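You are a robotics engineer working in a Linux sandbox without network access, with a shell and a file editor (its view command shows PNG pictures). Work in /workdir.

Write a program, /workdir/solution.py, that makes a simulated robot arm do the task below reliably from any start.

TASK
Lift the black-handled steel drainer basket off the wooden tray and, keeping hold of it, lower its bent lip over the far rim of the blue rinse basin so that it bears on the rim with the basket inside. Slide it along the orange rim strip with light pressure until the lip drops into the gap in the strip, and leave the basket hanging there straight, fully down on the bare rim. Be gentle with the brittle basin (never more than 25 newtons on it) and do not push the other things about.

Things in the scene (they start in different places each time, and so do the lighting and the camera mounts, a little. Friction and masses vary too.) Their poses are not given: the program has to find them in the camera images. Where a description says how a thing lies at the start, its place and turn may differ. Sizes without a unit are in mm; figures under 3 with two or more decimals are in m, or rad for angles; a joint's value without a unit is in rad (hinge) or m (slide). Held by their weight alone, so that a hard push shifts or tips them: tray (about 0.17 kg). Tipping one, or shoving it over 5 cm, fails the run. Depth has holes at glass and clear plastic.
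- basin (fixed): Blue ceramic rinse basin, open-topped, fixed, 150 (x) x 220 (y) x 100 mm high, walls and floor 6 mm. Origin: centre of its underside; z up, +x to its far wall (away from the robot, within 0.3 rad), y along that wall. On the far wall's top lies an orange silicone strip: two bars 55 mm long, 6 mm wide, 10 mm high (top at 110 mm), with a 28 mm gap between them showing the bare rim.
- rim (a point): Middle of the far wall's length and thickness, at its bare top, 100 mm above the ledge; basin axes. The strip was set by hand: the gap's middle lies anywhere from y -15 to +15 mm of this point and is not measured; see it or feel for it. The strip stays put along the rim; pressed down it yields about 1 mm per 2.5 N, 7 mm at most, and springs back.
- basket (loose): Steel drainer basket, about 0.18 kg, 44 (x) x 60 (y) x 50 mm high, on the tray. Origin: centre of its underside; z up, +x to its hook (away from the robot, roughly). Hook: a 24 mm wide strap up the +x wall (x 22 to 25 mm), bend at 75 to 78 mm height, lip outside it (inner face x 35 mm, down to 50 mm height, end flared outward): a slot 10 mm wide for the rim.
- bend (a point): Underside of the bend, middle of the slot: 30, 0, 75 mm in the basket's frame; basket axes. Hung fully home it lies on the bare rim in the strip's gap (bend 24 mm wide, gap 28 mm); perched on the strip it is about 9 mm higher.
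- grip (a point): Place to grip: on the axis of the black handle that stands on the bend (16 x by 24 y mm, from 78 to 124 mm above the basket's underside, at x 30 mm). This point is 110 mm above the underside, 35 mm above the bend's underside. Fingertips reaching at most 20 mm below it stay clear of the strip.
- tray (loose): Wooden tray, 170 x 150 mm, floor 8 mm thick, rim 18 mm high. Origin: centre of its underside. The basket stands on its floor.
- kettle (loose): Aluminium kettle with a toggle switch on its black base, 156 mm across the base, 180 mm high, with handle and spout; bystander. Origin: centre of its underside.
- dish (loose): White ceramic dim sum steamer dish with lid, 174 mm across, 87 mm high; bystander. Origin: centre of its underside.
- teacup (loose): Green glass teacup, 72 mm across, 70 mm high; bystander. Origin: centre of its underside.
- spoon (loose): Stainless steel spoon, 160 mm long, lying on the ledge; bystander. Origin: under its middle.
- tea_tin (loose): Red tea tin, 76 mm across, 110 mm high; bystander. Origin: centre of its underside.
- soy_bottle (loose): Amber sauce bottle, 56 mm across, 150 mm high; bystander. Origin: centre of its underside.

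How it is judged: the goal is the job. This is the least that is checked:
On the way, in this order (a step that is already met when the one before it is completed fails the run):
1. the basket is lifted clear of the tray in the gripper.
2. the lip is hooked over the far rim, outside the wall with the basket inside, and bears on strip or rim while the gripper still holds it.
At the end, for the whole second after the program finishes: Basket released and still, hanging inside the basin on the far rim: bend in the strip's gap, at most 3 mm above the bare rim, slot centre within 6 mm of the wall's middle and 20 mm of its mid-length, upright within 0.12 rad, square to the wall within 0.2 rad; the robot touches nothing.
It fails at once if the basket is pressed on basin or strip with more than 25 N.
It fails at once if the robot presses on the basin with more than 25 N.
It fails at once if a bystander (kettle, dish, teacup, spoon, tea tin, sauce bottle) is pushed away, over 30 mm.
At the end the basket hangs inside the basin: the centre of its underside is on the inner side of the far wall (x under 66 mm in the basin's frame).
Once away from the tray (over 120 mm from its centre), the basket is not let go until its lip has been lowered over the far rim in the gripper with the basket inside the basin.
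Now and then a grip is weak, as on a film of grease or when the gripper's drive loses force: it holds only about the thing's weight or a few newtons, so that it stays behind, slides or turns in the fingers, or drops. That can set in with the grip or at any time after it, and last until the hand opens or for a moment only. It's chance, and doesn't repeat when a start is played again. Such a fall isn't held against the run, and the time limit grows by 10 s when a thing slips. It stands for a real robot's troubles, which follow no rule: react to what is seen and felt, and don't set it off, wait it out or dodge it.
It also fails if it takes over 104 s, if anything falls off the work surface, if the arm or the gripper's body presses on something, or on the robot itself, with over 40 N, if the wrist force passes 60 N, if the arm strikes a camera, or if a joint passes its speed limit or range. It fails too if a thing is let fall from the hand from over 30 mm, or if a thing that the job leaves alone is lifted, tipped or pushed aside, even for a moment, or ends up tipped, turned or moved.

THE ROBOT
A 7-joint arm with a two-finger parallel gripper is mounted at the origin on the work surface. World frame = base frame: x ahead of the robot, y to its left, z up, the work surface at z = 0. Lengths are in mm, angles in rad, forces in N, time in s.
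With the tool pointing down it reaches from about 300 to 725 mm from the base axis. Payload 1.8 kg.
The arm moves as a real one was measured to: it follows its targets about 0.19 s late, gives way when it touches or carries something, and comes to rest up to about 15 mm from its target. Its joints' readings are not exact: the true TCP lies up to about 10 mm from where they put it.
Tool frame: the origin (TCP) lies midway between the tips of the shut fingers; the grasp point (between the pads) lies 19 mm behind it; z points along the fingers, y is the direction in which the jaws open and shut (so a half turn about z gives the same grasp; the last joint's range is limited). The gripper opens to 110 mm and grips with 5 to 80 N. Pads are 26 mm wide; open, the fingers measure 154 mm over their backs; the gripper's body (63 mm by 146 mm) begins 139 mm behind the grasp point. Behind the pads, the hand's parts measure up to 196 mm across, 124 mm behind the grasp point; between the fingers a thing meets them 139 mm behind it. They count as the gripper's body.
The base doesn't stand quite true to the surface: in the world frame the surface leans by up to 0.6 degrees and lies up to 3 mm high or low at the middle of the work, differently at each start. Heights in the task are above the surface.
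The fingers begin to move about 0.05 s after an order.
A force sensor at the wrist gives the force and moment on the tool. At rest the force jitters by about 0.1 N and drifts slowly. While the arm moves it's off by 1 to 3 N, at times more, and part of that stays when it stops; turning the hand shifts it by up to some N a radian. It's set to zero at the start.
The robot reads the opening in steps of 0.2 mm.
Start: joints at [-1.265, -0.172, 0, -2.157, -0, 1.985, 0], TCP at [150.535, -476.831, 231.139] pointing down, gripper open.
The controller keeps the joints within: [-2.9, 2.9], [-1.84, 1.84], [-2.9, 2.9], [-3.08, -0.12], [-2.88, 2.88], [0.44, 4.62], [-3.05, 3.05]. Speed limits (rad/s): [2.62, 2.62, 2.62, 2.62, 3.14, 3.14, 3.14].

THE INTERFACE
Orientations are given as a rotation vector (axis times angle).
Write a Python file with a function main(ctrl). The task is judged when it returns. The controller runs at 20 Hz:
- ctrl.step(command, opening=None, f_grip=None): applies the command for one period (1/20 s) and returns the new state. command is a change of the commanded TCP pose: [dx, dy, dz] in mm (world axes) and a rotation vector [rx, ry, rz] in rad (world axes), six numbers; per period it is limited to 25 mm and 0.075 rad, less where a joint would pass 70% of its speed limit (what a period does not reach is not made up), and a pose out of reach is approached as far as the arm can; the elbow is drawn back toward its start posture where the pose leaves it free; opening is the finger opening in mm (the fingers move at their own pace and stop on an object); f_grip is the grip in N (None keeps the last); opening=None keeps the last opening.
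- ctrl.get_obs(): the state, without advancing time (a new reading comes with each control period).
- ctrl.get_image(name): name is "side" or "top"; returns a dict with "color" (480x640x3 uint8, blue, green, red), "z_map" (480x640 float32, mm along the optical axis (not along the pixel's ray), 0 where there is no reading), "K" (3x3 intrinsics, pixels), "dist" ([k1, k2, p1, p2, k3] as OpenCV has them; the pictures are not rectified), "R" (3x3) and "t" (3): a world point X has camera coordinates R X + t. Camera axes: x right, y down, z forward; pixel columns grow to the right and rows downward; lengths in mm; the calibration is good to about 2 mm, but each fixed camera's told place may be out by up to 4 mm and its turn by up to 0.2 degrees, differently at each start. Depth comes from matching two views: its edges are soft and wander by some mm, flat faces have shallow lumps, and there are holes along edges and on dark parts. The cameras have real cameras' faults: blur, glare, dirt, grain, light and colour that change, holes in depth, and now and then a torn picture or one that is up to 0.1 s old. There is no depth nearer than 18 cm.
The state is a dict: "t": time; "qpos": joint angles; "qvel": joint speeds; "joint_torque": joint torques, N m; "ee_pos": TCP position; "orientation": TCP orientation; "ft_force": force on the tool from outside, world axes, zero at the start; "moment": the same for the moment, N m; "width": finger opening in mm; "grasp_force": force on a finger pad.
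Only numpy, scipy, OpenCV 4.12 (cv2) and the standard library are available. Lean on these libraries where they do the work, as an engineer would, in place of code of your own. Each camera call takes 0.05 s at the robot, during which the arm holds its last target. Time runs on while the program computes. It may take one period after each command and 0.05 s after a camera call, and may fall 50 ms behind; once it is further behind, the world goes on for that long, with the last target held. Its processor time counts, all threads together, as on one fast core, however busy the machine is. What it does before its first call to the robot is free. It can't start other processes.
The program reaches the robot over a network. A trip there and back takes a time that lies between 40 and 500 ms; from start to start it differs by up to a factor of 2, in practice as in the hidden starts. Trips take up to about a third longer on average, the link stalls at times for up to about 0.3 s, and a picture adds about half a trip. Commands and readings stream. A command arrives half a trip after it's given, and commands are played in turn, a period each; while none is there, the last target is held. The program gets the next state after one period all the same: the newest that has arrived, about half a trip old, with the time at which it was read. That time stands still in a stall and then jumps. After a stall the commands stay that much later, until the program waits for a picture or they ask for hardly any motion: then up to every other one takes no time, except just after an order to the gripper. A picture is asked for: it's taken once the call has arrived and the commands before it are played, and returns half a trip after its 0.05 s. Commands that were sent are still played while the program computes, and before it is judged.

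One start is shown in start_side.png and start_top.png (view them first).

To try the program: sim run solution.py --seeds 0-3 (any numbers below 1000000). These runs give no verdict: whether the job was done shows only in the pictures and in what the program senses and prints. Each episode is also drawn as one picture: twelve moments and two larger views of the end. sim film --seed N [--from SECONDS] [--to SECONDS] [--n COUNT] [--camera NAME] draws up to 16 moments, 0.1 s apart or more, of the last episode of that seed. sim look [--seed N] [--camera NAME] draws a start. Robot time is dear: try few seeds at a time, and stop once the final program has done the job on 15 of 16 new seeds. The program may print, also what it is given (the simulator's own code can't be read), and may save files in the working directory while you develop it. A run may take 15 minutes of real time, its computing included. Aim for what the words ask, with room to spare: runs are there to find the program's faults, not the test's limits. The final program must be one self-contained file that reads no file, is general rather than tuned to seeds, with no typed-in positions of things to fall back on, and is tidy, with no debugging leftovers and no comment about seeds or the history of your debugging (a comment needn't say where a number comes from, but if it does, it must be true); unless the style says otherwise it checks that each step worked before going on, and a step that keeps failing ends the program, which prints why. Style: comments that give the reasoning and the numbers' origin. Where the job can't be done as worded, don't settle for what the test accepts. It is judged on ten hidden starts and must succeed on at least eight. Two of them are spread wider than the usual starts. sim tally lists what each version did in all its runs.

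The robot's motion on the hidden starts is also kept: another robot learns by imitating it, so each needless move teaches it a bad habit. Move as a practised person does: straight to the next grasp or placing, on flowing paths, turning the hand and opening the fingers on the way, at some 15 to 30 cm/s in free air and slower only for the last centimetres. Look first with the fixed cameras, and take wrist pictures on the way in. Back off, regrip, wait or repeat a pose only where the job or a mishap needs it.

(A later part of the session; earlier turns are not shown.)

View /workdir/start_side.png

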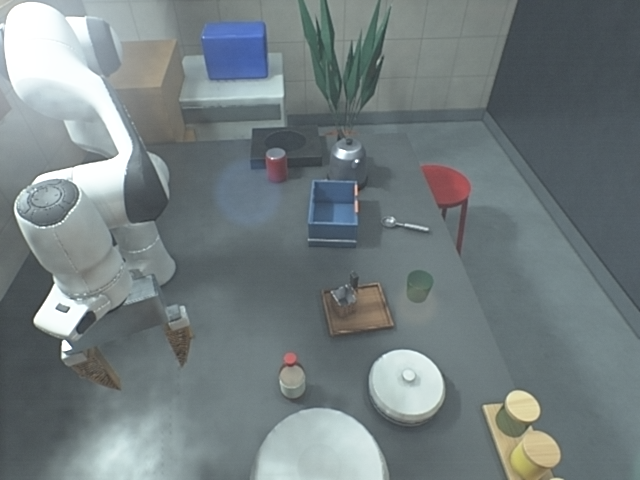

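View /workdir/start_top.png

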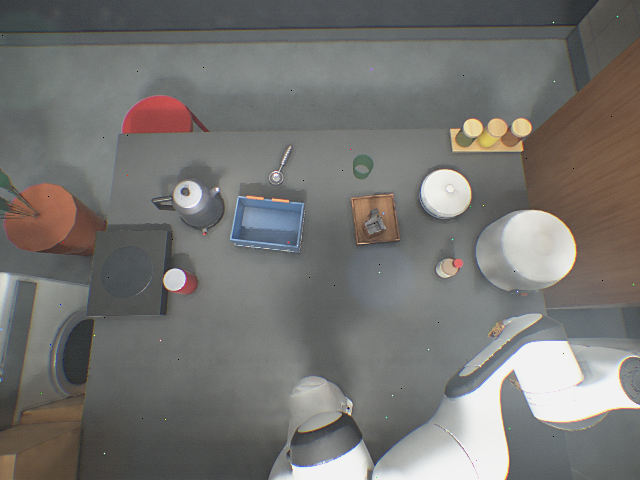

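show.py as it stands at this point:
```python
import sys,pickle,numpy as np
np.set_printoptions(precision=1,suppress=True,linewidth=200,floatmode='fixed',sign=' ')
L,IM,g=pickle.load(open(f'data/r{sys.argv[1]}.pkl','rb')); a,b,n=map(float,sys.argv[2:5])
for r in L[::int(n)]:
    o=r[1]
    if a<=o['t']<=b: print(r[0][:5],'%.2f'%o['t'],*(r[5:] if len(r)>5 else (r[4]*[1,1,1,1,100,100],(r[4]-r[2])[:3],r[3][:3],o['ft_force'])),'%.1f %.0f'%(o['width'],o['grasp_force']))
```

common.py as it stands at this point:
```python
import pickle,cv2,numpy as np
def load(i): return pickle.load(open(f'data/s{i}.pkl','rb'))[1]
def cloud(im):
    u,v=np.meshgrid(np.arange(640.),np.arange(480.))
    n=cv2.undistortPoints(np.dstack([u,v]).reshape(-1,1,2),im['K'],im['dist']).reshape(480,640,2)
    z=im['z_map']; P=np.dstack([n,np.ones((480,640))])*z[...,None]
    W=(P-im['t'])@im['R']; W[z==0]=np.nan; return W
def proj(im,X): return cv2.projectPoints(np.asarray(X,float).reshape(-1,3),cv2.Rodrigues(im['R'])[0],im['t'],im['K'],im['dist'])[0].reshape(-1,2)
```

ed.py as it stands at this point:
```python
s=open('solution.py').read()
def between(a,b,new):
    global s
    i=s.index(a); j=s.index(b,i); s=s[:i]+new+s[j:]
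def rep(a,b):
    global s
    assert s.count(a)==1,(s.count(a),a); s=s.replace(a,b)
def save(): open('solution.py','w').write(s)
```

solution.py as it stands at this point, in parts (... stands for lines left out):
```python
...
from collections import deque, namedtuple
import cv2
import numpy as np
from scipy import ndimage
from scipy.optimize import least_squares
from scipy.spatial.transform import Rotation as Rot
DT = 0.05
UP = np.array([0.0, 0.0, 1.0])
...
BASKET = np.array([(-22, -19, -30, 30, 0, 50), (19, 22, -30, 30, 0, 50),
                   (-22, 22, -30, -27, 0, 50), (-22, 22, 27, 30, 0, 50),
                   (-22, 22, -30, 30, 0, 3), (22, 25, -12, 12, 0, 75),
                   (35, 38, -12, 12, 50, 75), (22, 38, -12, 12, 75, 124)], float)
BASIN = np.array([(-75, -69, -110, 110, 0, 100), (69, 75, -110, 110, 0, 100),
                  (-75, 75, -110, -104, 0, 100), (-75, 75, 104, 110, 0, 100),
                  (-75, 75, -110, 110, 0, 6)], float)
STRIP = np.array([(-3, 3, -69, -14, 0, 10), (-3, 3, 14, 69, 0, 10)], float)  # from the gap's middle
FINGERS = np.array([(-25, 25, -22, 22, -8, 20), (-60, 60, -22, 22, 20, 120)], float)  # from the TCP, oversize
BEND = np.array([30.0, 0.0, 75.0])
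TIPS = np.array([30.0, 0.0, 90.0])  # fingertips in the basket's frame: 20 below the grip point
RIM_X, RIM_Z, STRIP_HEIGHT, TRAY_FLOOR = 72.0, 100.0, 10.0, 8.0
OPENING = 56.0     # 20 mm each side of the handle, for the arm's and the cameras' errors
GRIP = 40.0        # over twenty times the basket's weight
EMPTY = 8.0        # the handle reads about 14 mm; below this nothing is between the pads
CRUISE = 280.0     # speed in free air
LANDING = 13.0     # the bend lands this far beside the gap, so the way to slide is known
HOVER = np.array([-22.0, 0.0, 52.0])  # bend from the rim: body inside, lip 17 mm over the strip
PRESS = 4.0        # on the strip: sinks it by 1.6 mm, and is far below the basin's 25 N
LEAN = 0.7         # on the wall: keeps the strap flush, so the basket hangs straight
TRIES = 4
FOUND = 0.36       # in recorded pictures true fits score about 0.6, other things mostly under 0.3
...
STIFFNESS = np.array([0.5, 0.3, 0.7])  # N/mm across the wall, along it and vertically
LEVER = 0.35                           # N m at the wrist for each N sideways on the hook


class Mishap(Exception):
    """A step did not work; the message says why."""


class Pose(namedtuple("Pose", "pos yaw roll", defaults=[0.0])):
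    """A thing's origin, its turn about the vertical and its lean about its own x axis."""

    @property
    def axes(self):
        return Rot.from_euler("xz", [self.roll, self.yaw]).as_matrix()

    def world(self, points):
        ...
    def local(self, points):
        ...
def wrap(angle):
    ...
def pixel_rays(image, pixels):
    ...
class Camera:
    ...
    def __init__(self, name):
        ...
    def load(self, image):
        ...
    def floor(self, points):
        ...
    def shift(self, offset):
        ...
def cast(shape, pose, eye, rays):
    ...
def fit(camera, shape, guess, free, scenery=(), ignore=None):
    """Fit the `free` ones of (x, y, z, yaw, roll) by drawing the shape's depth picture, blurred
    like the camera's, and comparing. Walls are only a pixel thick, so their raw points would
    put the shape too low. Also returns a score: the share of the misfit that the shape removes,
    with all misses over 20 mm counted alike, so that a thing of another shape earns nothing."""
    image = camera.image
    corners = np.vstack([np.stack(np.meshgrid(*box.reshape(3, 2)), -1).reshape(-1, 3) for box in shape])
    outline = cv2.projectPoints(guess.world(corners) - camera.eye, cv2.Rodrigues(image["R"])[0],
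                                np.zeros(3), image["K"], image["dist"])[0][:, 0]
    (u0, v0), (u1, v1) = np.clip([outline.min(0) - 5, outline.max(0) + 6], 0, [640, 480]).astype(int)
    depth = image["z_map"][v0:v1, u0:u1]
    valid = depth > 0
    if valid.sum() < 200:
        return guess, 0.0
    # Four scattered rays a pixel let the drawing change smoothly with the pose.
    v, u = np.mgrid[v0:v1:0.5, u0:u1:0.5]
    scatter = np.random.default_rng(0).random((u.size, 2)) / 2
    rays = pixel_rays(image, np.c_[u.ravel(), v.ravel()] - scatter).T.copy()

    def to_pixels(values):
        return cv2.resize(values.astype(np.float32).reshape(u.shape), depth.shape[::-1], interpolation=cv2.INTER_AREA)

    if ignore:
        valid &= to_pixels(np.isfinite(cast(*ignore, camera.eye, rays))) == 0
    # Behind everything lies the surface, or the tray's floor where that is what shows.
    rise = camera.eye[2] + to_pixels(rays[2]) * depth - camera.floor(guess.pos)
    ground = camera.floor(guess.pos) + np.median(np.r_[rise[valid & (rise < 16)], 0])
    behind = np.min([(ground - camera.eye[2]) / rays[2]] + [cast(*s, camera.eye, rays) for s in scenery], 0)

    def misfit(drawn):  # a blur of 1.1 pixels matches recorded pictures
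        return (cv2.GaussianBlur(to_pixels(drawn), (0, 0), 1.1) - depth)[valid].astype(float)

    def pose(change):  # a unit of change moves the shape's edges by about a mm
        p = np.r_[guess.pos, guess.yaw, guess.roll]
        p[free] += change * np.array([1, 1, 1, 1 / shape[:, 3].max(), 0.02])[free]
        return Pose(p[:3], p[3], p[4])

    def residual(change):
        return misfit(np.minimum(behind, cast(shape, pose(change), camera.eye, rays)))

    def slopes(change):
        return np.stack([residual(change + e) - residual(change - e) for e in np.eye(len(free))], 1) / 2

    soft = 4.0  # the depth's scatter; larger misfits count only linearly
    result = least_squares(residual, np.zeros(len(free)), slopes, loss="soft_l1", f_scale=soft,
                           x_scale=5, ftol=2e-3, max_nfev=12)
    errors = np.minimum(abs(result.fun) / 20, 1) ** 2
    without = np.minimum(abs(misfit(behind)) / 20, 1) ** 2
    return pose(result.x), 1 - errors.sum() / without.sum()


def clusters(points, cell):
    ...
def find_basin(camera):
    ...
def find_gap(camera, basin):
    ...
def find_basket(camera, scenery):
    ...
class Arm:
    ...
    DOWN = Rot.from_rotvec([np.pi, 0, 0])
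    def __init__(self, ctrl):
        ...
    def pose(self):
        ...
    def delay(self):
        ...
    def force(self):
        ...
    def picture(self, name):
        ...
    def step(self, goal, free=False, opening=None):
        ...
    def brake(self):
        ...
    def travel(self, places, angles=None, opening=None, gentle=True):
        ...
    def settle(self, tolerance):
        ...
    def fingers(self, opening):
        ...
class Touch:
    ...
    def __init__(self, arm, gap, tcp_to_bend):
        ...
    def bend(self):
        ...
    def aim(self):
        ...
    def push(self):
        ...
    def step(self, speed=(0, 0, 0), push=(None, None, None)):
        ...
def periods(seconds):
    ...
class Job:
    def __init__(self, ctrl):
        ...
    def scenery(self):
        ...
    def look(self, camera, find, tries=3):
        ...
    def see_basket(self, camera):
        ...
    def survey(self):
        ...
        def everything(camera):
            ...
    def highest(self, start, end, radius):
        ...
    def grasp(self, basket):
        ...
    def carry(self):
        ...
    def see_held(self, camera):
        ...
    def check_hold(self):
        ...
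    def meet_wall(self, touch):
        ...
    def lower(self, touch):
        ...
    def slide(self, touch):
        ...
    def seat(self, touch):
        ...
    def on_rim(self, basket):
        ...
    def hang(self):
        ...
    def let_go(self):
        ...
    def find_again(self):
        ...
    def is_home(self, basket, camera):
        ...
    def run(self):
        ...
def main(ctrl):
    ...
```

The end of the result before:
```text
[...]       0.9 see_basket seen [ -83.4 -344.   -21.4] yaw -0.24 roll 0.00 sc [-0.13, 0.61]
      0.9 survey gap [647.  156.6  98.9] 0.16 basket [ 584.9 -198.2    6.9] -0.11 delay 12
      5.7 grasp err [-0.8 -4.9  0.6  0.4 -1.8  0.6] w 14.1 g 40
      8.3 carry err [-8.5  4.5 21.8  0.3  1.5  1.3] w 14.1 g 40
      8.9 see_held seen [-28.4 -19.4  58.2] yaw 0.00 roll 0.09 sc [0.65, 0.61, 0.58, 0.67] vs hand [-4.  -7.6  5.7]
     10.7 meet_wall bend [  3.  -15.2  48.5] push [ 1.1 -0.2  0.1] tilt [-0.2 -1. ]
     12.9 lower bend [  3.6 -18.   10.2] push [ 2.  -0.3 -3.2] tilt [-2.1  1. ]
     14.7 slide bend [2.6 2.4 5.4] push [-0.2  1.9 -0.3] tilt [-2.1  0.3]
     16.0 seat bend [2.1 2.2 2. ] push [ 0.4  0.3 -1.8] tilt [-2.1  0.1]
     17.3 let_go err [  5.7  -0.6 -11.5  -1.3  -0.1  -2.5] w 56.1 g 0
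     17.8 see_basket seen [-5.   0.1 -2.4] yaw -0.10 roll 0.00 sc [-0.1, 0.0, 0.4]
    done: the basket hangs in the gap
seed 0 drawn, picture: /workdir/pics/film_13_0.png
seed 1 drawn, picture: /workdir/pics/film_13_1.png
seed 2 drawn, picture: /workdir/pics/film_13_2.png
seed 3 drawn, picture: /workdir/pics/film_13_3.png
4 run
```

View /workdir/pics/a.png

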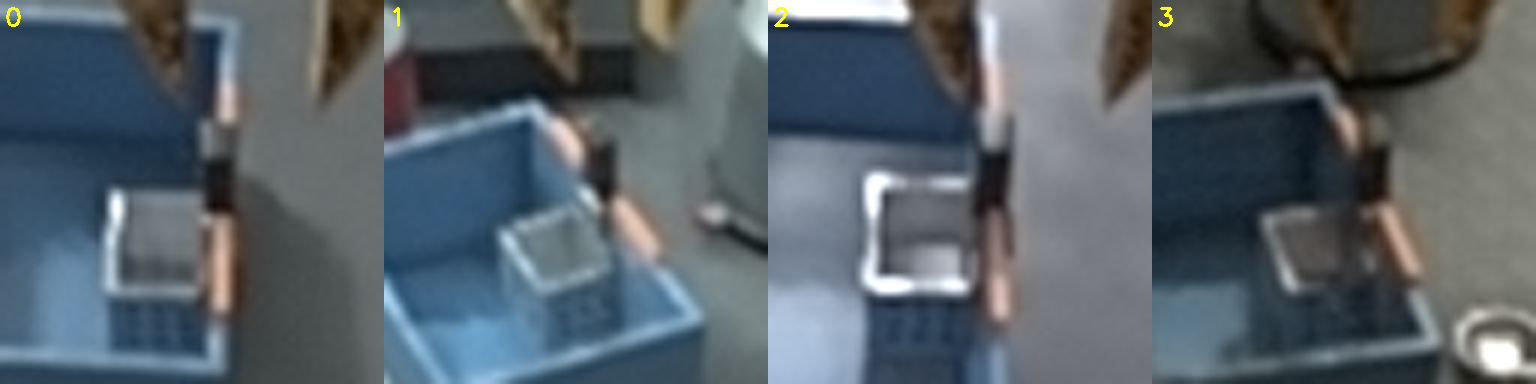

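```bash
cd /workdir; python3 show.py 2 2.5 17 3; cat > v4.py <<'E'
from common import *
import solution as S,sys
np.set_printoptions(precision=1,suppress=True,linewidth=200)
T=[]
for s in sys.argv[1:]:
    L,IM,g=pickle.load(open(f'data/r{s}.pkl','rb')); it=iter(IM)
    class C:
        o=L[0][1]
        def get_obs(s): return s.o
        def get_image(s,n): x=next(it); s.o=x[3]; return x[2]
    J=S.Job(C()); J.survey()
    for n,tag,im,o in it:
        if tag=='see_held': continue
        c=getattr(J,n); c.load(im)
        g=S.Pose(J.gap.world(-S.BEND+[2,0,4]),J.gap.yaw)
        b,sc=S.fit(c,S.BASKET,g,[0,1,2,4],J.scenery,(np.array([(-70,70,-22,22,-12,120.)]),S.Pose(o['ee_pos'],g.yaw)))
        B,s2=S.fit(c,S.BASIN,J.basin,[0,1,2,3],[(S.BASKET,b),(S.STRIP,J.gap)])
        print(s,n,J.gap.local(b.world(S.BEND)),'%.2f %.2f'%(b.roll,sc),J.basin.local(B.pos),c.floor(J.gap.pos)+100-J.gap.pos[2])
    Lc=S.Pose(J.gap.world(-S.BEND+[2,0,0]),J.gap.yaw).local(c.points); k=(abs(Lc[:,:2])<50).all(1); im=np.zeros((450,600,3),'u1')
    for p in Lc[k]:
        cv2.circle(im,(int(150+3*p[0]),int(416-3*p[2])),1,(255,255,255),-1);cv2.circle(im,(int(450+3*p[1]),int(416-3*p[2])),1,(255,255,255),-1)
    for q in (S.BASKET*3).astype(int).tolist():
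        cv2.rectangle(im,(150+q[0],416-q[4]),(150+q[1],416-q[5]),(0,200,0));cv2.rectangle(im,(450+q[2],416-q[4]),(450+q[3],416-q[5]),(0,200,0))
    T.append(im)
cv2.imwrite('pics/b.png',np.vstack([np.hstack(T[:2]),np.hstack(T[2:4])]))
E
python3 v4.py 0 1 2 3
```

View /workdir/pics/b.png

```text
grasp 2.58 [ 338.4 -248.9  227.4   -1.5   -1.3    0.3] [ -69.7 -100.4    2.2] [ 3.2  1.5 -2.5] [ 0.0 -0.4  0.7] 56.1 0
grasp 2.73 [ 361.6 -214.2  225.6   -1.5   -1.3    0.4] [-72.3 -98.8   1.0] [ 3.3  1.5 -2.6] [ 1.0  0.3 -1.9] 56.1 0
grasp 2.88 [ 379.9 -181.0  222.9   -1.6   -1.5    0.8] [-80.0 -98.7  -1.0] [ 3.4  1.6 -2.8] [-1.6  0.3 -0.7] 56.1 0
grasp 3.03 [ 400.8 -146.0  223.9   -1.6   -2.4    0.8] [-85.0 -96.8   0.5] [ 3.5  1.7 -3.0] [-0.1 -0.7  0.8] 56.1 0
grasp 3.18 [ 422.9 -113.4  225.6   -1.7   -3.0    0.5] [-88.7 -97.2   2.9] [ 3.5  1.8 -3.0] [-0.1 -1.1  0.5] 56.1 0
grasp 3.33 [447.9 -79.0 226.1  -1.7  -2.4  -0.2] [-89.7 -95.8   4.0] [ 3.6  1.9 -2.8] [ 0.4 -1.7  0.3] 56.1 0
grasp 3.48 [473.3 -42.7 225.9  -1.8  -0.8  -0.9] [-90.1 -92.6   4.5] [ 3.6  1.9 -2.7] [-1.4 -0.5 -0.2] 56.1 0
grasp 3.62 [496.0 -11.9 225.8  -1.8  -0.4  -1.0] [-93.2 -94.8   7.3] [ 3.6  2.0 -2.5] [-0.9 -2.1 -0.1] 56.1 0
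grasp 3.77 [519.0  17.6 225.9  -1.8  -0.6  -1.1] [-94.0 -95.7  22.8] [ 3.6  2.1 -2.3] [-1.7  0.3  0.4] 56.1 0
grasp 3.93 [547.4  51.0 225.9  -1.8  -0.7  -1.8] [-76.8 -76.5  51.8] [ 3.6  2.2 -2.0] [ 0.4 -0.2  1.0] 56.1 0
grasp 4.08 [576.4  85.8 222.0  -1.9  -0.4  -2.8] [-48.7 -42.8  72.4] [ 3.6  2.3 -1.8] [ 1.3 -0.6  0.6] 56.1 0
grasp 4.23 [595.9 113.9 205.5  -1.9   0.3  -1.8] [-29.2 -14.8  73.2] [ 3.6  2.4 -2.1] [-0.2  0.9  1.4] 56.1 0
grasp 4.38 [605.3 126.6 176.3  -1.9   1.3  -0.0] [-19.8  -2.1  56.2] [ 3.5  2.4 -2.3] [-1.2 -0.1 -0.9] 56.1 0
grasp 4.53 [609.8 128.0 145.1  -1.9   2.2   1.7] [-15.3  -0.7  33.7] [ 3.0  2.4 -2.4] [-1.2 -0.7 -0.3] 56.1 0
grasp 4.67 [613.0 127.0 127.8  -1.9   2.5   2.3] [-12.1  -1.7  22.5] [ 0.8  2.1 -2.5] [-0.3 -1.0  0.2] 56.1 0
grasp 4.83 [615.6 127.1 118.7  -1.9   2.3   2.1] [-9.5 -1.6 17.7] [-1.3  1.7 -2.6] [ 0.2 -0.3  0.1] 56.1 0
grasp 4.98 [617.2 127.6 112.7  -1.9   1.7   1.6] [-7.9 -1.1 12.7] [-2.6  1.5 -2.7] [-0.6 -0.9 -1.0] 56.1 0
grasp 5.12 [619.1 127.9 107.9  -1.9   1.2   1.2] [-6.0 -0.7  7.9] [-3.1  1.6 -2.8] [-0.4 -1.1 -0.2] 56.1 0
grasp 5.28 [621.0 127.9 104.1  -1.9   0.6   0.7] [-4.1 -0.7  4.2] [-3.5  1.5 -2.8] [-0.6 -0.6  0.2] 56.1 0
grasp 5.43 [622.2 127.0 102.3  -1.9  -0.1   0.4] [-2.9 -1.7  2.4] [-4.0  1.0 -2.4] [-0.7 -0.1  0.6] 56.1 0
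grasp 5.58 [623.1 125.7 101.2  -1.9  -0.7   0.2] [-2.0 -3.0  1.2] [-4.0  1.0 -2.4] [-1.2  0.0  0.6] 56.1 0
grasp 5.73 [624.0 124.1 100.1  -1.9  -1.4  -0.0] [-1.1 -4.5  0.1] [-4.0  1.0 -2.4] [-0.3 -0.9  0.4] 52.1 0
grasp 5.88 [624.8 122.8  99.1  -1.9  -2.0  -0.2] [-0.3 -5.8 -0.8] [-4.0  1.0 -2.4] [-0.2 -1.0  0.2] 41.5 0
grasp 6.03 [625.3 121.8  98.2  -1.9  -2.4  -0.4] [ 0.2 -6.8 -1.7] [-4.0  1.0 -2.4] [-0.7 -0.1  0.5] 30.4 0
grasp 6.18 [625.4 121.8  97.4  -1.9  -2.6  -0.4] [ 0.3 -6.9 -2.5] [-4.0  1.0 -2.4] [-0.6 -0.2  0.1] 19.0 0
carry 6.33 [625.7 121.8  96.9  -1.9  -2.6  -0.4] [ 0.7 -6.8 -4.6] [-3.9 -0.4 -3.0] [-0.3 -0.9  1.2] 14.1 40
carry 6.48 [625.7 121.9  96.9  -1.9  -2.7  -0.4] [  0.7  -6.8 -18.0] [-3.6 -3.0 -4.2] [-0.6 -0.9  1.3] 14.1 40
carry 6.62 [625.7 121.9  96.9  -1.9  -2.7  -0.4] [  0.6  -6.7 -45.0] [-3.5 -4.4 -4.8] [-0.4 -1.3 -0.8] 14.1 40
carry 6.78 [625.4 124.0  97.7  -1.9  -2.0  -0.3] [  0.4  -2.1 -83.5] [-3.6 -4.4 -4.9] [-0.4 -0.9 -3.9] 14.1 40
carry 6.93 [628.5 127.4 107.2  -1.9  -0.8  -1.0] [   4.5   27.3 -105.4] [-2.6 -3.6 -4.5] [-0.2 -0.5 -3.1] 14.1 40
carry 7.08 [630.3 128.0 134.4  -1.9  -0.4  -1.0] [  8.0  68.2 -89.0] [-1.5 -3.6 -4.4] [-0.4  0.8 -2.7] 14.1 40
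carry 7.23 [631.3 122.1 173.2  -1.9  -0.6  -1.3] [ 10.6 104.2 -51.3] [-0.9 -4.2 -4.3] [-0.5  1.4 -0.2] 14.1 40
carry 7.38 [630.5  94.9 210.0  -1.8  -1.1  -1.9] [ 11.5 118.9 -14.5] [-0.6 -4.9 -4.2] [-1.6  0.9 -0.6] 14.1 40
carry 7.53 [629.4  54.2 223.9  -1.8  -1.4  -1.8] [ 12.0 120.3  -0.6] [-0.2 -5.1 -4.2] [ 0.7  0.1  0.1] 14.1 40
carry 7.68 [629.3   4.8 224.1  -1.8  -1.4  -1.3] [ 13.5 112.8  -0.4] [ 0.3 -5.2 -4.2] [-0.1 -2.0 -1.6] 14.1 40
carry 7.83 [625.6 -38.9 220.9  -1.8  -1.3  -0.5] [ 11.5 111.1  -2.8] [ 0.7 -5.3 -4.4] [-0.9 -2.6 -2.7] 14.1 40
carry 7.97 [621.5 -77.8 220.4  -1.8  -1.3  -0.3] [   8.8  105.9    1.5] [ 0.9 -5.3 -4.7] [-0.9 -0.6 -1.4] 14.1 40
carry 8.13 [ 614.6 -120.7  220.3   -1.7   -1.2   -0.2] [  2.7  84.8  11.0] [ 0.8 -5.4 -5.0] [-0.4 -0.3 -1.6] 14.1 40
carry 8.28 [ 607.1 -160.1  219.7   -1.7   -1.1   -0.2] [-4.4 53.3 24.8] [ 0.2 -5.5 -5.4] [-1.2 -1.4 -1.7] 14.1 40
carry 8.43 [ 602.0 -191.2  215.8   -1.7   -0.9    0.1] [-9.6 22.2 32.8] [-0.7 -5.6 -5.8] [-0.0 -2.3 -1.9] 14.1 40
carry 8.57 [ 598.1 -207.6  206.7   -1.7   -0.4    1.2] [-13.5   5.8  32.2] [-2.2 -5.7 -6.3] [-0.6 -2.0 -3.0] 14.1 40
carry 8.73 [ 598.4 -212.1  192.6   -1.7    0.0    2.1] [-13.1   1.3  24.1] [-4.5 -5.7 -6.6] [ 0.7 -0.9 -3.6] 14.1 40
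carry 8.88 [ 602.1 -211.5  181.1   -1.7    0.2    2.3] [-9.5  1.9 16.8] [-6.3 -5.6 -6.8] [-0.4 -0.5 -2.6] 14.1 40
meet_ 9.49 [-22.1  14.5  54.6] [-20.8  13.0  52.0] [ 0.0  0.0  0.0] 14.1 40
meet_ 9.64 [-22.0  14.5  54.6] [-16.3  13.0  52.0] [ 0.0  0.0  0.0] 14.1 40
meet_ 9.79 [-22.0  14.5  54.6] [-11.0  13.0  52.0] [ 0.0 -0.0 -0.3] 14.1 40
meet_ 9.94 [-21.8  15.0  54.6] [-5.8 13.0 52.0] [ 0.0  0.0 -0.2] 14.1 40
meet_ 10.09 [-21.0  16.0  53.6] [-3.1 13.0 52.0] [ 0.1  0.0 -0.2] 14.1 40
meet_ 10.24 [-17.3  16.6  53.1] [-0.4 13.0 52.0] [ 0.2 -0.0  0.2] 14.1 40
meet_ 10.38 [-11.9  16.6  52.8] [  2.3  13.0  52.0] [ 0.0 -0.0  0.1] 14.1 40
meet_ 10.54 [-7.7 16.4 52.3] [  5.0  13.0  52.0] [ 0.0 -0.0  0.1] 14.1 40
meet_ 10.69 [-3.6 16.1 52.0] [  7.7  13.0  52.0] [ 0.1 -0.0  0.2] 14.1 40
meet_ 10.84 [  0.2  16.0  51.9] [ 10.4  13.0  52.0] [ 0.1  0.0  0.0] 14.1 40
lower 10.99 [  1.4  15.9  51.2] [  6.0  13.0  49.0] [ 1.9  0.0 -0.3] 14.1 40
lower 11.12 [  1.8  15.9  50.7] [  5.2  13.0  42.0] [ 2.4  0.0 -0.4] 14.1 40
lower 11.29 [  1.8  15.8  50.0] [  5.6  13.0  34.5] [ 2.3  0.0 -0.7] 14.1 40
lower 11.44 [  1.4  16.0  48.4] [  5.5  13.0  27.0] [ 0.6  0.0 -0.4] 14.1 40
lower 11.58 [  1.7  16.4  43.9] [  6.0  13.0  20.4] [ 0.3  0.0 -0.4] 14.1 40
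lower 11.73 [  1.9  16.4  36.7] [  5.6  13.0  15.5] [ 0.9  0.1  0.1] 14.1 40
lower 11.89 [  2.0  16.1  28.6] [  4.9  13.0  12.0] [ 1.2  0.1 -0.5] 14.1 40
lower 12.04 [  1.9  16.0  21.9] [  4.8  13.0   9.4] [ 1.3  0.1 -0.4] 14.1 40
lower 12.18 [  1.9  16.0  16.7] [  4.6  13.0   8.6] [ 1.2  0.1  0.2] 14.1 40
lower 12.34 [  1.9  16.1  13.8] [  4.3  13.0   6.0] [ 1.1  0.1 -0.0] 14.1 40
lower 12.48 [  1.9  16.2  12.4] [  4.2  13.0   3.9] [ 1.0  0.1 -0.3] 14.1 40
lower 12.64 [  1.8  16.2  11.4] [  4.1  13.0   2.5] [ 1.0  0.1 -0.3] 14.1 40
lower 12.79 [  1.8  16.3   9.8] [  3.7  13.0   1.1] [ 1.2  0.0 -1.7] 14.1 40
lower 12.94 [  1.8  16.3   9.7] [  3.0  13.0   0.5] [ 1.6 -0.0 -2.7] 14.1 40
slide 13.08 [  1.8  16.3   9.3] [  2.4  11.2   0.7] [ 1.7 -0.0 -3.4] 14.1 40
slide 13.24 [  1.8  16.3   9.0] [ 1.7  8.5  0.6] [ 1.9 -0.1 -3.7] 14.1 40
slide 13.38 [  1.8  16.2   8.9] [ 0.8  5.8  0.8] [ 2.0 -0.4 -4.4] 14.1 40
slide 13.53 [  1.8  15.9   8.9] [ 0.3  3.1  1.1] [ 1.8 -1.1 -4.4] 14.1 40
slide 13.69 [  1.7  13.9   8.9] [-0.1  0.4  0.9] [ 1.6 -1.1 -4.0] 14.1 40
slide 13.84 [  1.7  11.1   8.9] [-0.3 -2.3  0.5] [ 1.2 -1.0 -3.4] 14.1 40
slide 13.98 [ 1.7  7.7  8.9] [-0.3 -5.0  0.2] [ 0.9 -0.8 -3.2] 14.1 40
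slide 14.14 [ 1.6  4.8  8.9] [-0.1 -7.7 -0.3] [ 0.6 -0.7 -3.0] 14.1 40
slide 14.29 [ 1.6  2.1  8.9] [  0.1 -10.4  -0.6] [ 0.4 -0.7 -3.1] 14.1 40
slide 14.44 [ 1.5 -0.6  8.9] [  0.4 -13.1  -1.7] [ 0.2 -0.5 -2.2] 14.1 40
slide 14.57 [ 0.4 -3.5  6.2] [  0.9 -15.8  -3.6] [ 0.0 -0.1 -0.3] 14.1 40
seat 14.74 [-0.3 -5.0  2.9] [  0.9 -12.1  -4.5] [ 0.0 -1.3 -0.4] 14.1 40
seat 14.88 [-0.5 -5.0  1.5] [ 1.1 -8.8 -5.1] [ 0.0 -1.9 -0.5] 14.1 40
seat 15.04 [-0.4 -4.9  1.1] [ 1.0 -8.7 -5.6] [ 0.5 -2.1 -2.0] 14.1 40
seat 15.19 [ 0.2 -4.6  1.1] [ 0.8 -9.2 -6.2] [ 0.4 -0.3 -1.4] 14.1 40
seat 15.33 [ 1.0 -4.5  1.1] [ 1.0 -9.0 -6.9] [ 0.3  0.1 -1.6] 14.1 40
let_g 15.49 [ 631.8 -234.2  112.5   -1.7    0.8    0.6] [ 0.7  4.2  8.1] [-6.6 -5.4 -6.8] [-0.7 -0.2  0.3] 14.1 40
let_g 15.64 [ 631.9 -234.2  112.5   -1.7    0.8    0.6] [ 0.8  4.2  8.1] [-6.6 -5.4 -6.8] [-0.7  0.1  0.1] 15.3 14
let_g 15.79 [ 632.1 -234.0  112.3   -1.7    0.8    0.6] [ 0.9  4.4  3.4] [-6.3 -3.8 -4.1] [-0.6 -0.4  0.3] 24.7 0
let_g 15.94 [ 632.3 -234.1  112.1   -1.7    0.8    0.5] [  1.2   4.3 -14.8] [-5.9 -2.5 -1.6] [-0.3 -0.1  0.2] 36.3 0
let_g 16.09 [ 632.8 -234.4  112.2   -1.7    0.8    0.4] [  1.7   4.0 -45.6] [-5.5 -1.9 -0.6] [-0.5 -0.0  0.4] 55.1 0
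let_g 16.24 [ 633.2 -235.1  112.6   -1.7    0.7    0.2] [  2.1   3.4 -69.5] [-5.0 -1.2 -0.5] [-0.2 -0.7 -1.4] 56.1 0
let_g 16.39 [ 636.6 -237.3  122.5   -1.7    0.3   -0.9] [  5.5   1.1 -66.9] [-4.3 -1.0 -0.6] [ 0.1 -1.4 -1.5] 56.1 0
let_g 16.54 [ 638.4 -238.5  149.3   -1.7    0.1   -1.6] [  7.3  -0.1 -40.1] [-3.3 -1.1 -0.7] [-0.5 -1.7  0.7] 56.1 0
0 side [-63.8  70.1 -81.4] 0.30 0.00 [ 3.4 -1.6  0.4] -0.7957092954755467
0 side [ 0.4 -2.1 -3.6] 0.04 0.59 [ 3.  -0.7 -0.5] -0.7957092954755467
0 side [ 0.4 -0.2 -3.4] 0.01 0.54 [ 3.4 -1.1 -0.5] -0.7957092954755467
0 side [ 0.9 -2.2 -2.4] 0.02 0.58 [ 2.6 -0.8 -0.2] -0.7957092954755467
0 top [-0.8  0.1 -4.7] -0.02 0.47 [-0.2  0.1 -0. ] -0.18183790563989533
1 side [-29.6 -13.5  54.2] -0.05 0.59 [-0.4  1.6 -0.3] -1.630783721907818
1 side [ 0.3  4.3 -5.1] 0.02 0.60 [-0.1  2.5 -1.3] -1.630783721907818
2 side [-22.6  28.2  49.8] -0.07 0.49 [-0.6  1.5 -0.8] -0.14200686852744582
2 side [-0.4  2.1 -4.4] -0.04 0.62 [-0.7  1.2 -1.3] -0.14200686852744582
2 side [ 0.1  1.6 -5.1] -0.04 0.68 [-0.9  1.9 -0.4] -0.14200686852744582
3 side [-26.7 -12.4  53.2] -0.03 0.59 [-0.1 -2.6  0.3] 0.7049249608281798
3 side [-4.1  3.3 -3. ] -0.01 0.40 [-1.  -1.7 -1.2] 0.7049249608281798
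```

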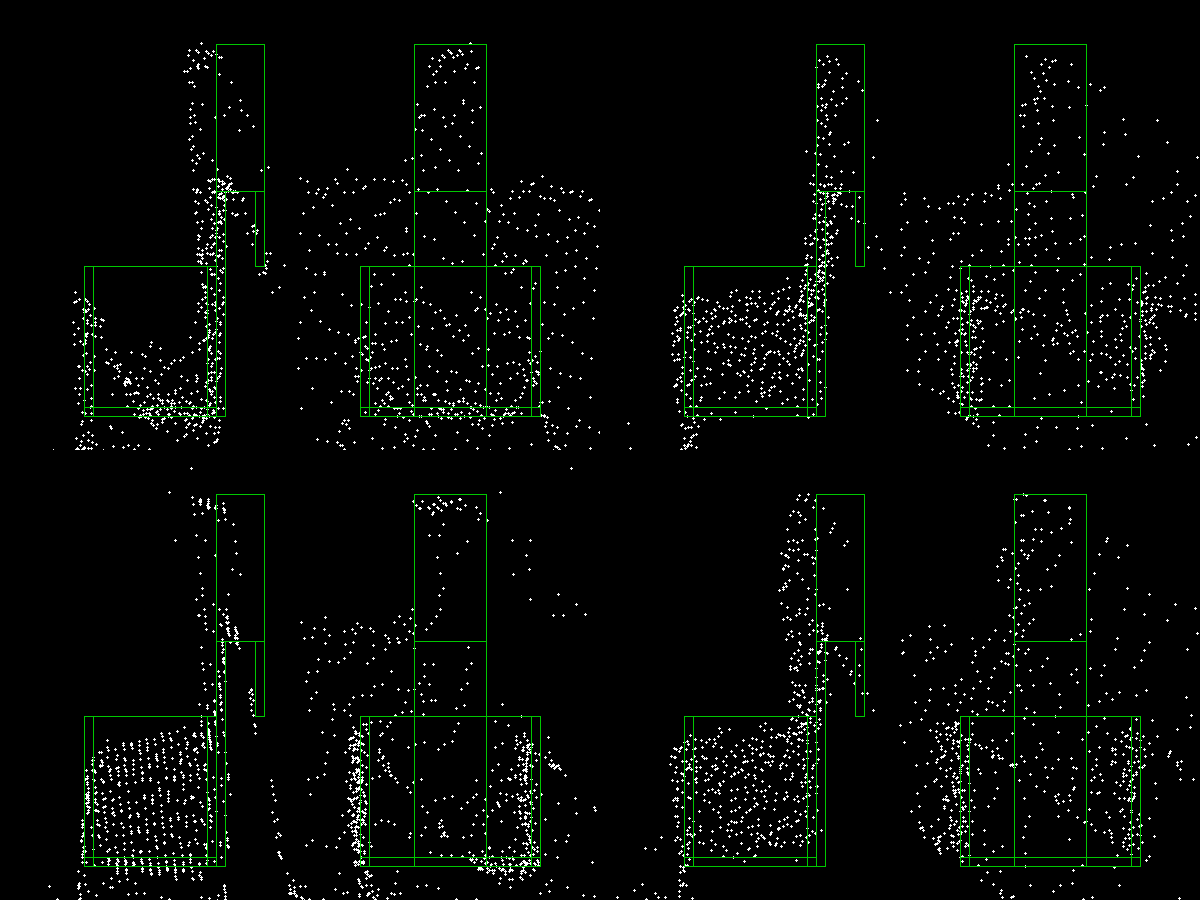

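```bash
cd /workdir; cat > e3.py <<'E'
from ed import *
rep('''"pos yaw roll", defaults=[0.0])):
    """A thing's origin, its turn about the vertical and its lean about its own x axis."""''','''"pos yaw roll pitch", defaults=[0.0, 0.0])):
    """A thing's origin, its turn about the vertical and its leans about its own x and y axes."""''')
rep('"xz", [self.roll, self.yaw]','"xyz", [self.roll, self.pitch, self.yaw]')
rep("guess.yaw, guess.roll]","guess[1:]]")
rep("0.02])[free]","0.02, 0.02])[free]")
rep("Pose(p[:3], p[3], p[4])","Pose(p[:3], *p[3:])")
rep("(x, y, z, yaw, roll) by drawing the shape's depth picture, blurred\n    like the camera's, and comparing. Walls are only a pixel thick, so their raw points would\n    put the shape too low. Also returns a score: the share of the misfit that the shape removes,\n    with all misses over 20 mm counted alike, so that a thing of another shape earns nothing.",
"(x, y, z, yaw, roll, pitch) by drawing the shape's depth picture,\n    blurred like the camera's, and comparing. Walls are only a pixel thick, so their raw points\n    would put the shape too low. Also returns a score: the share of the misfit that the shape\n    removes, with all misses over 20 mm counted alike, so that another shape earns little.")
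save()
E
python3 e3.py; sed -i 's/\[0,1,2,4\]/[0,1,2,4,5]/; s/.%.2f %.2f.%(b.roll,sc)/"roll %.3f pitch %.3f sc %.2f"%(b.roll,b.pitch,sc)/' v4.py; python3 v4.py 0 1 2 3
```

```text
0 side [-26.7  62.1  -1.4] roll -0.335 pitch 0.453 sc 0.01 [ 3.3 -0.9 -0.5] -0.7957092954755467
0 side [ 0.6 -2.5 -0.7] roll 0.039 pitch -0.068 sc 0.65 [ 3.3 -0.6 -0.6] -0.7957092954755467
0 side [ 0.6 -1.9 -0.9] roll 0.034 pitch -0.050 sc 0.58 [ 3.5 -1.1 -0.6] -0.7957092954755467
0 side [ 0.6 -3.2 -0.9] roll 0.060 pitch -0.057 sc 0.58 [ 2.7 -0.8 -0.2] -0.7957092954755467
0 top [-4.  -0.2  2.2] roll -0.024 pitch -0.106 sc 0.67 [-0.1  0.1  0.1] -0.18183790563989533
1 side [-26.9 -14.8  52.9] roll -0.018 pitch 0.063 sc 0.61 [-0.3  1.9 -0.4] -1.630783721907818
1 side [-0.3  3.1 -4.1] roll 0.025 pitch -0.010 sc 0.59 [-0.1  2.5 -1.3] -1.630783721907818
2 side [-43.1  40.6  45.1] roll -0.212 pitch -0.349 sc 0.21 [-0.5  1.4 -0.8] -0.14200686852744582
2 side [-3.2 -2.2  1.3] roll 0.011 pitch -0.114 sc 0.79 [-0.5  1.2 -1.3] -0.14200686852744582
2 side [-3.  -1.3 -0.7] roll 0.001 pitch -0.110 sc 0.80 [-0.6  1.8 -0.3] -0.14200686852744582
3 side [-26.3  -5.3  48.2] roll -0.112 pitch 0.000 sc 0.53 [-0.  -2.7  0.2] 0.7049249608281798
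3 side [-6.1 -1.   2.4] roll 0.043 pitch -0.111 sc 0.58 [-0.9 -1.7 -1.1] 0.7049249608281798
```

```bash
cd /workdir; cp solution.py exp.py; cat >> exp.py <<'E'
import pickle
def main(ctrl):
    J=Job(ctrl); a=J.arm; b=J.survey()
    def meas(c,g,n):
        o=[]
        for i in range(n):
            c.load(a.picture(c.name)); p,s=fit(c,BASKET,g,[0,1,2,3,4,5],J.scenery,(np.array([(-70,70,-22,22,-12,120.)]),Pose(a.pose[:3],g.yaw))); o.append((p.pitch,p.roll))
        print(a.obs['t'],c.name,np.round(o,3).T,np.median(o,0))
    meas(J.side,b,6);meas(J.top,b,6)
    J.grasp(b); h=a.goal.copy()
    a.travel([h[:3]+[0,0,250],[380,-520,570]],[-np.pi/2,-.75,0],gentle=False); a.settle(1)
    ims=[a.picture('side') for i in range(4)]; o=a.obs
    a.travel([[500,-200,300]],[-np.pi/2,0,0],gentle=False)
    J.hang(); J.let_go(); g=Pose(J.gap.world(-BEND+[3,0,-1]),J.gap.yaw,0,-.05)
    meas(J.side,g,8); a.travel([[250,-400,260]],gentle=False); a.settle(10); meas(J.top,g,6)
    pickle.dump((ims,o,[a.picture('side') for i in range(4)],tuple(J.gap)),open('data/close.pkl','wb'))
E
sim run exp.py --seeds 2; cat > v5.py <<'E'
from common import *
ims,o,e,g=pickle.load(open('data/close.pkl','rb'))
u,v=proj(ims[0],o['ee_pos'])[0].astype(int); a=np.mean([i['color'] for i in ims],0).astype('u1')[v-30:v+90,u-70:u+50]
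u,v=proj(e[0],g[0])[0].astype(int); b=np.mean([i['color'] for i in e],0).astype('u1')[v-25:v+35,u-35:u+25]
cv2.imwrite('pics/a.png',np.hstack([cv2.resize(x,(840,840),interpolation=2) for x in(a,b)]))
E
python3 v5.py
```

View /workdir/pics/a.png

```text
seed 2: ran (37.42 s, 1.3 s of it while the program computed)
  peaks (forces smoothed over 0.04 s; joint_speed as a share of its limit): {'wrist_N': 4.01, 'joint_speed': 0.3}
  printed:
    2.925 side [[ 0.02   0.004 -0.015  0.003 -0.023 -0.02 ]
     [ 0.038  0.031 -0.003  0.022  0.023  0.036]] [-0.00594468  0.02708088]
    4.8917 top [[-0.041 -0.016 -0.035 -0.002 -0.04  -0.023]
     [ 0.026  0.011  0.021  0.035  0.047  0.02 ]] [-0.02894617  0.02341169]
    30.3833 side [[-0.101 -0.107 -0.122 -0.123 -0.118 -0.109 -0.113 -0.101]
     [ 0.011 -0.001  0.025  0.017  0.017 -0.007  0.016  0.021]] [-0.11116545  0.01631698]
    34.8 top [[-0.057 -0.056 -0.081 -0.076 -0.073 -0.082]
     [-0.016 -0.018 -0.019 -0.013 -0.018 -0.008]] [-0.07447672 -0.01689902]
seed 2 drawn, picture: /workdir/pics/film_14_2.png
1 run
```

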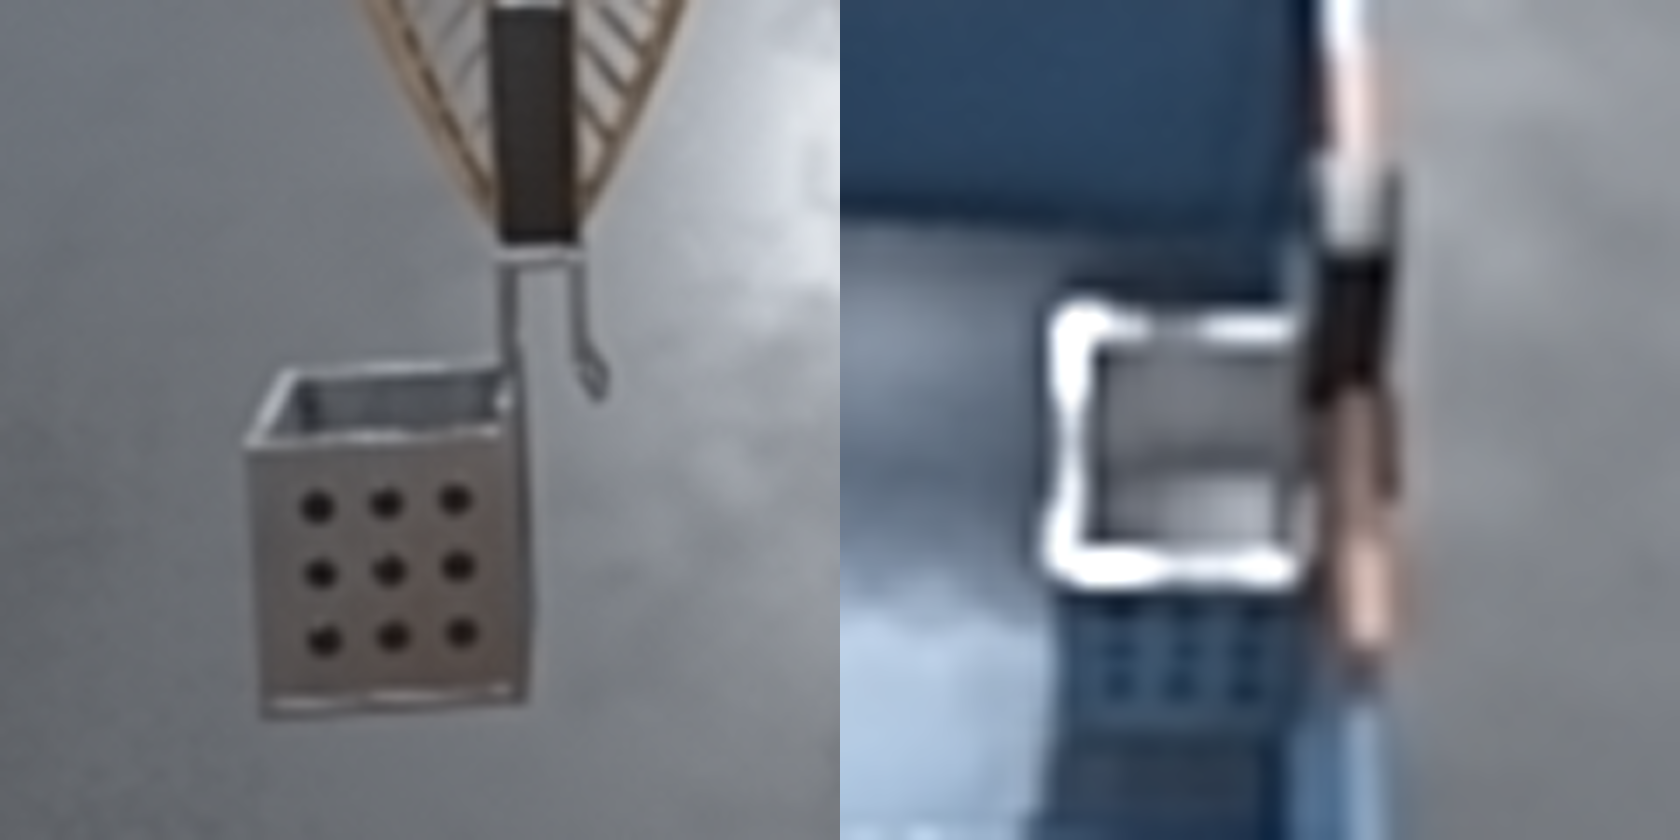

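```bash
cd /workdir; cat > v5.py <<'E'
from common import *
import solution as S
ims,o,e,g=pickle.load(open('data/close.pkl','rb')); G=S.Pose(*g); G=S.Pose(G.pos+[2,0,-1.5],G.yaw)
u,v=proj(e[0],g[0])[0].astype(int); b=np.mean([i['color'] for i in e],0)[v-22:v+30,u-28:u+14]; b=(255*(b/255)**.7).astype('u1');T=[]
for p,x in((None,0),(-.06,-2),(-.115,-2)):
    a=cv2.resize(b,None,fx=15,fy=15,interpolation=2)
    if p:
      P=S.Pose(S.Pose(G.world([x,-1,0]),G.yaw,0,p).world(-S.BEND),G.yaw,0,p)
      for Q,poly in((P,[(-20.5,-28.5,50),(20.5,-28.5,50),(20.5,28.5,50),(-20.5,28.5,50)]),(P,[(22,-12,124),(38,-12,124),(38,-12,78),(22,-12,78)]),(P,[(-22,-30,50),(22,-30,50),(22,-30,0),(-22,-30,0)]),(G,[(-3,-69,10),(3,-69,10),(3,-14,10),(-3,-14,10)])):
        cv2.polylines(a,[((proj(e[0],Q.world(poly))-[u-28.5,v-22.5])*15).astype('i4')],True,(0,255,0),1)
    T.append(a)
cv2.imwrite('pics/a.png',np.hstack(T))
E
python3 v5.py
```

View /workdir/pics/a.png

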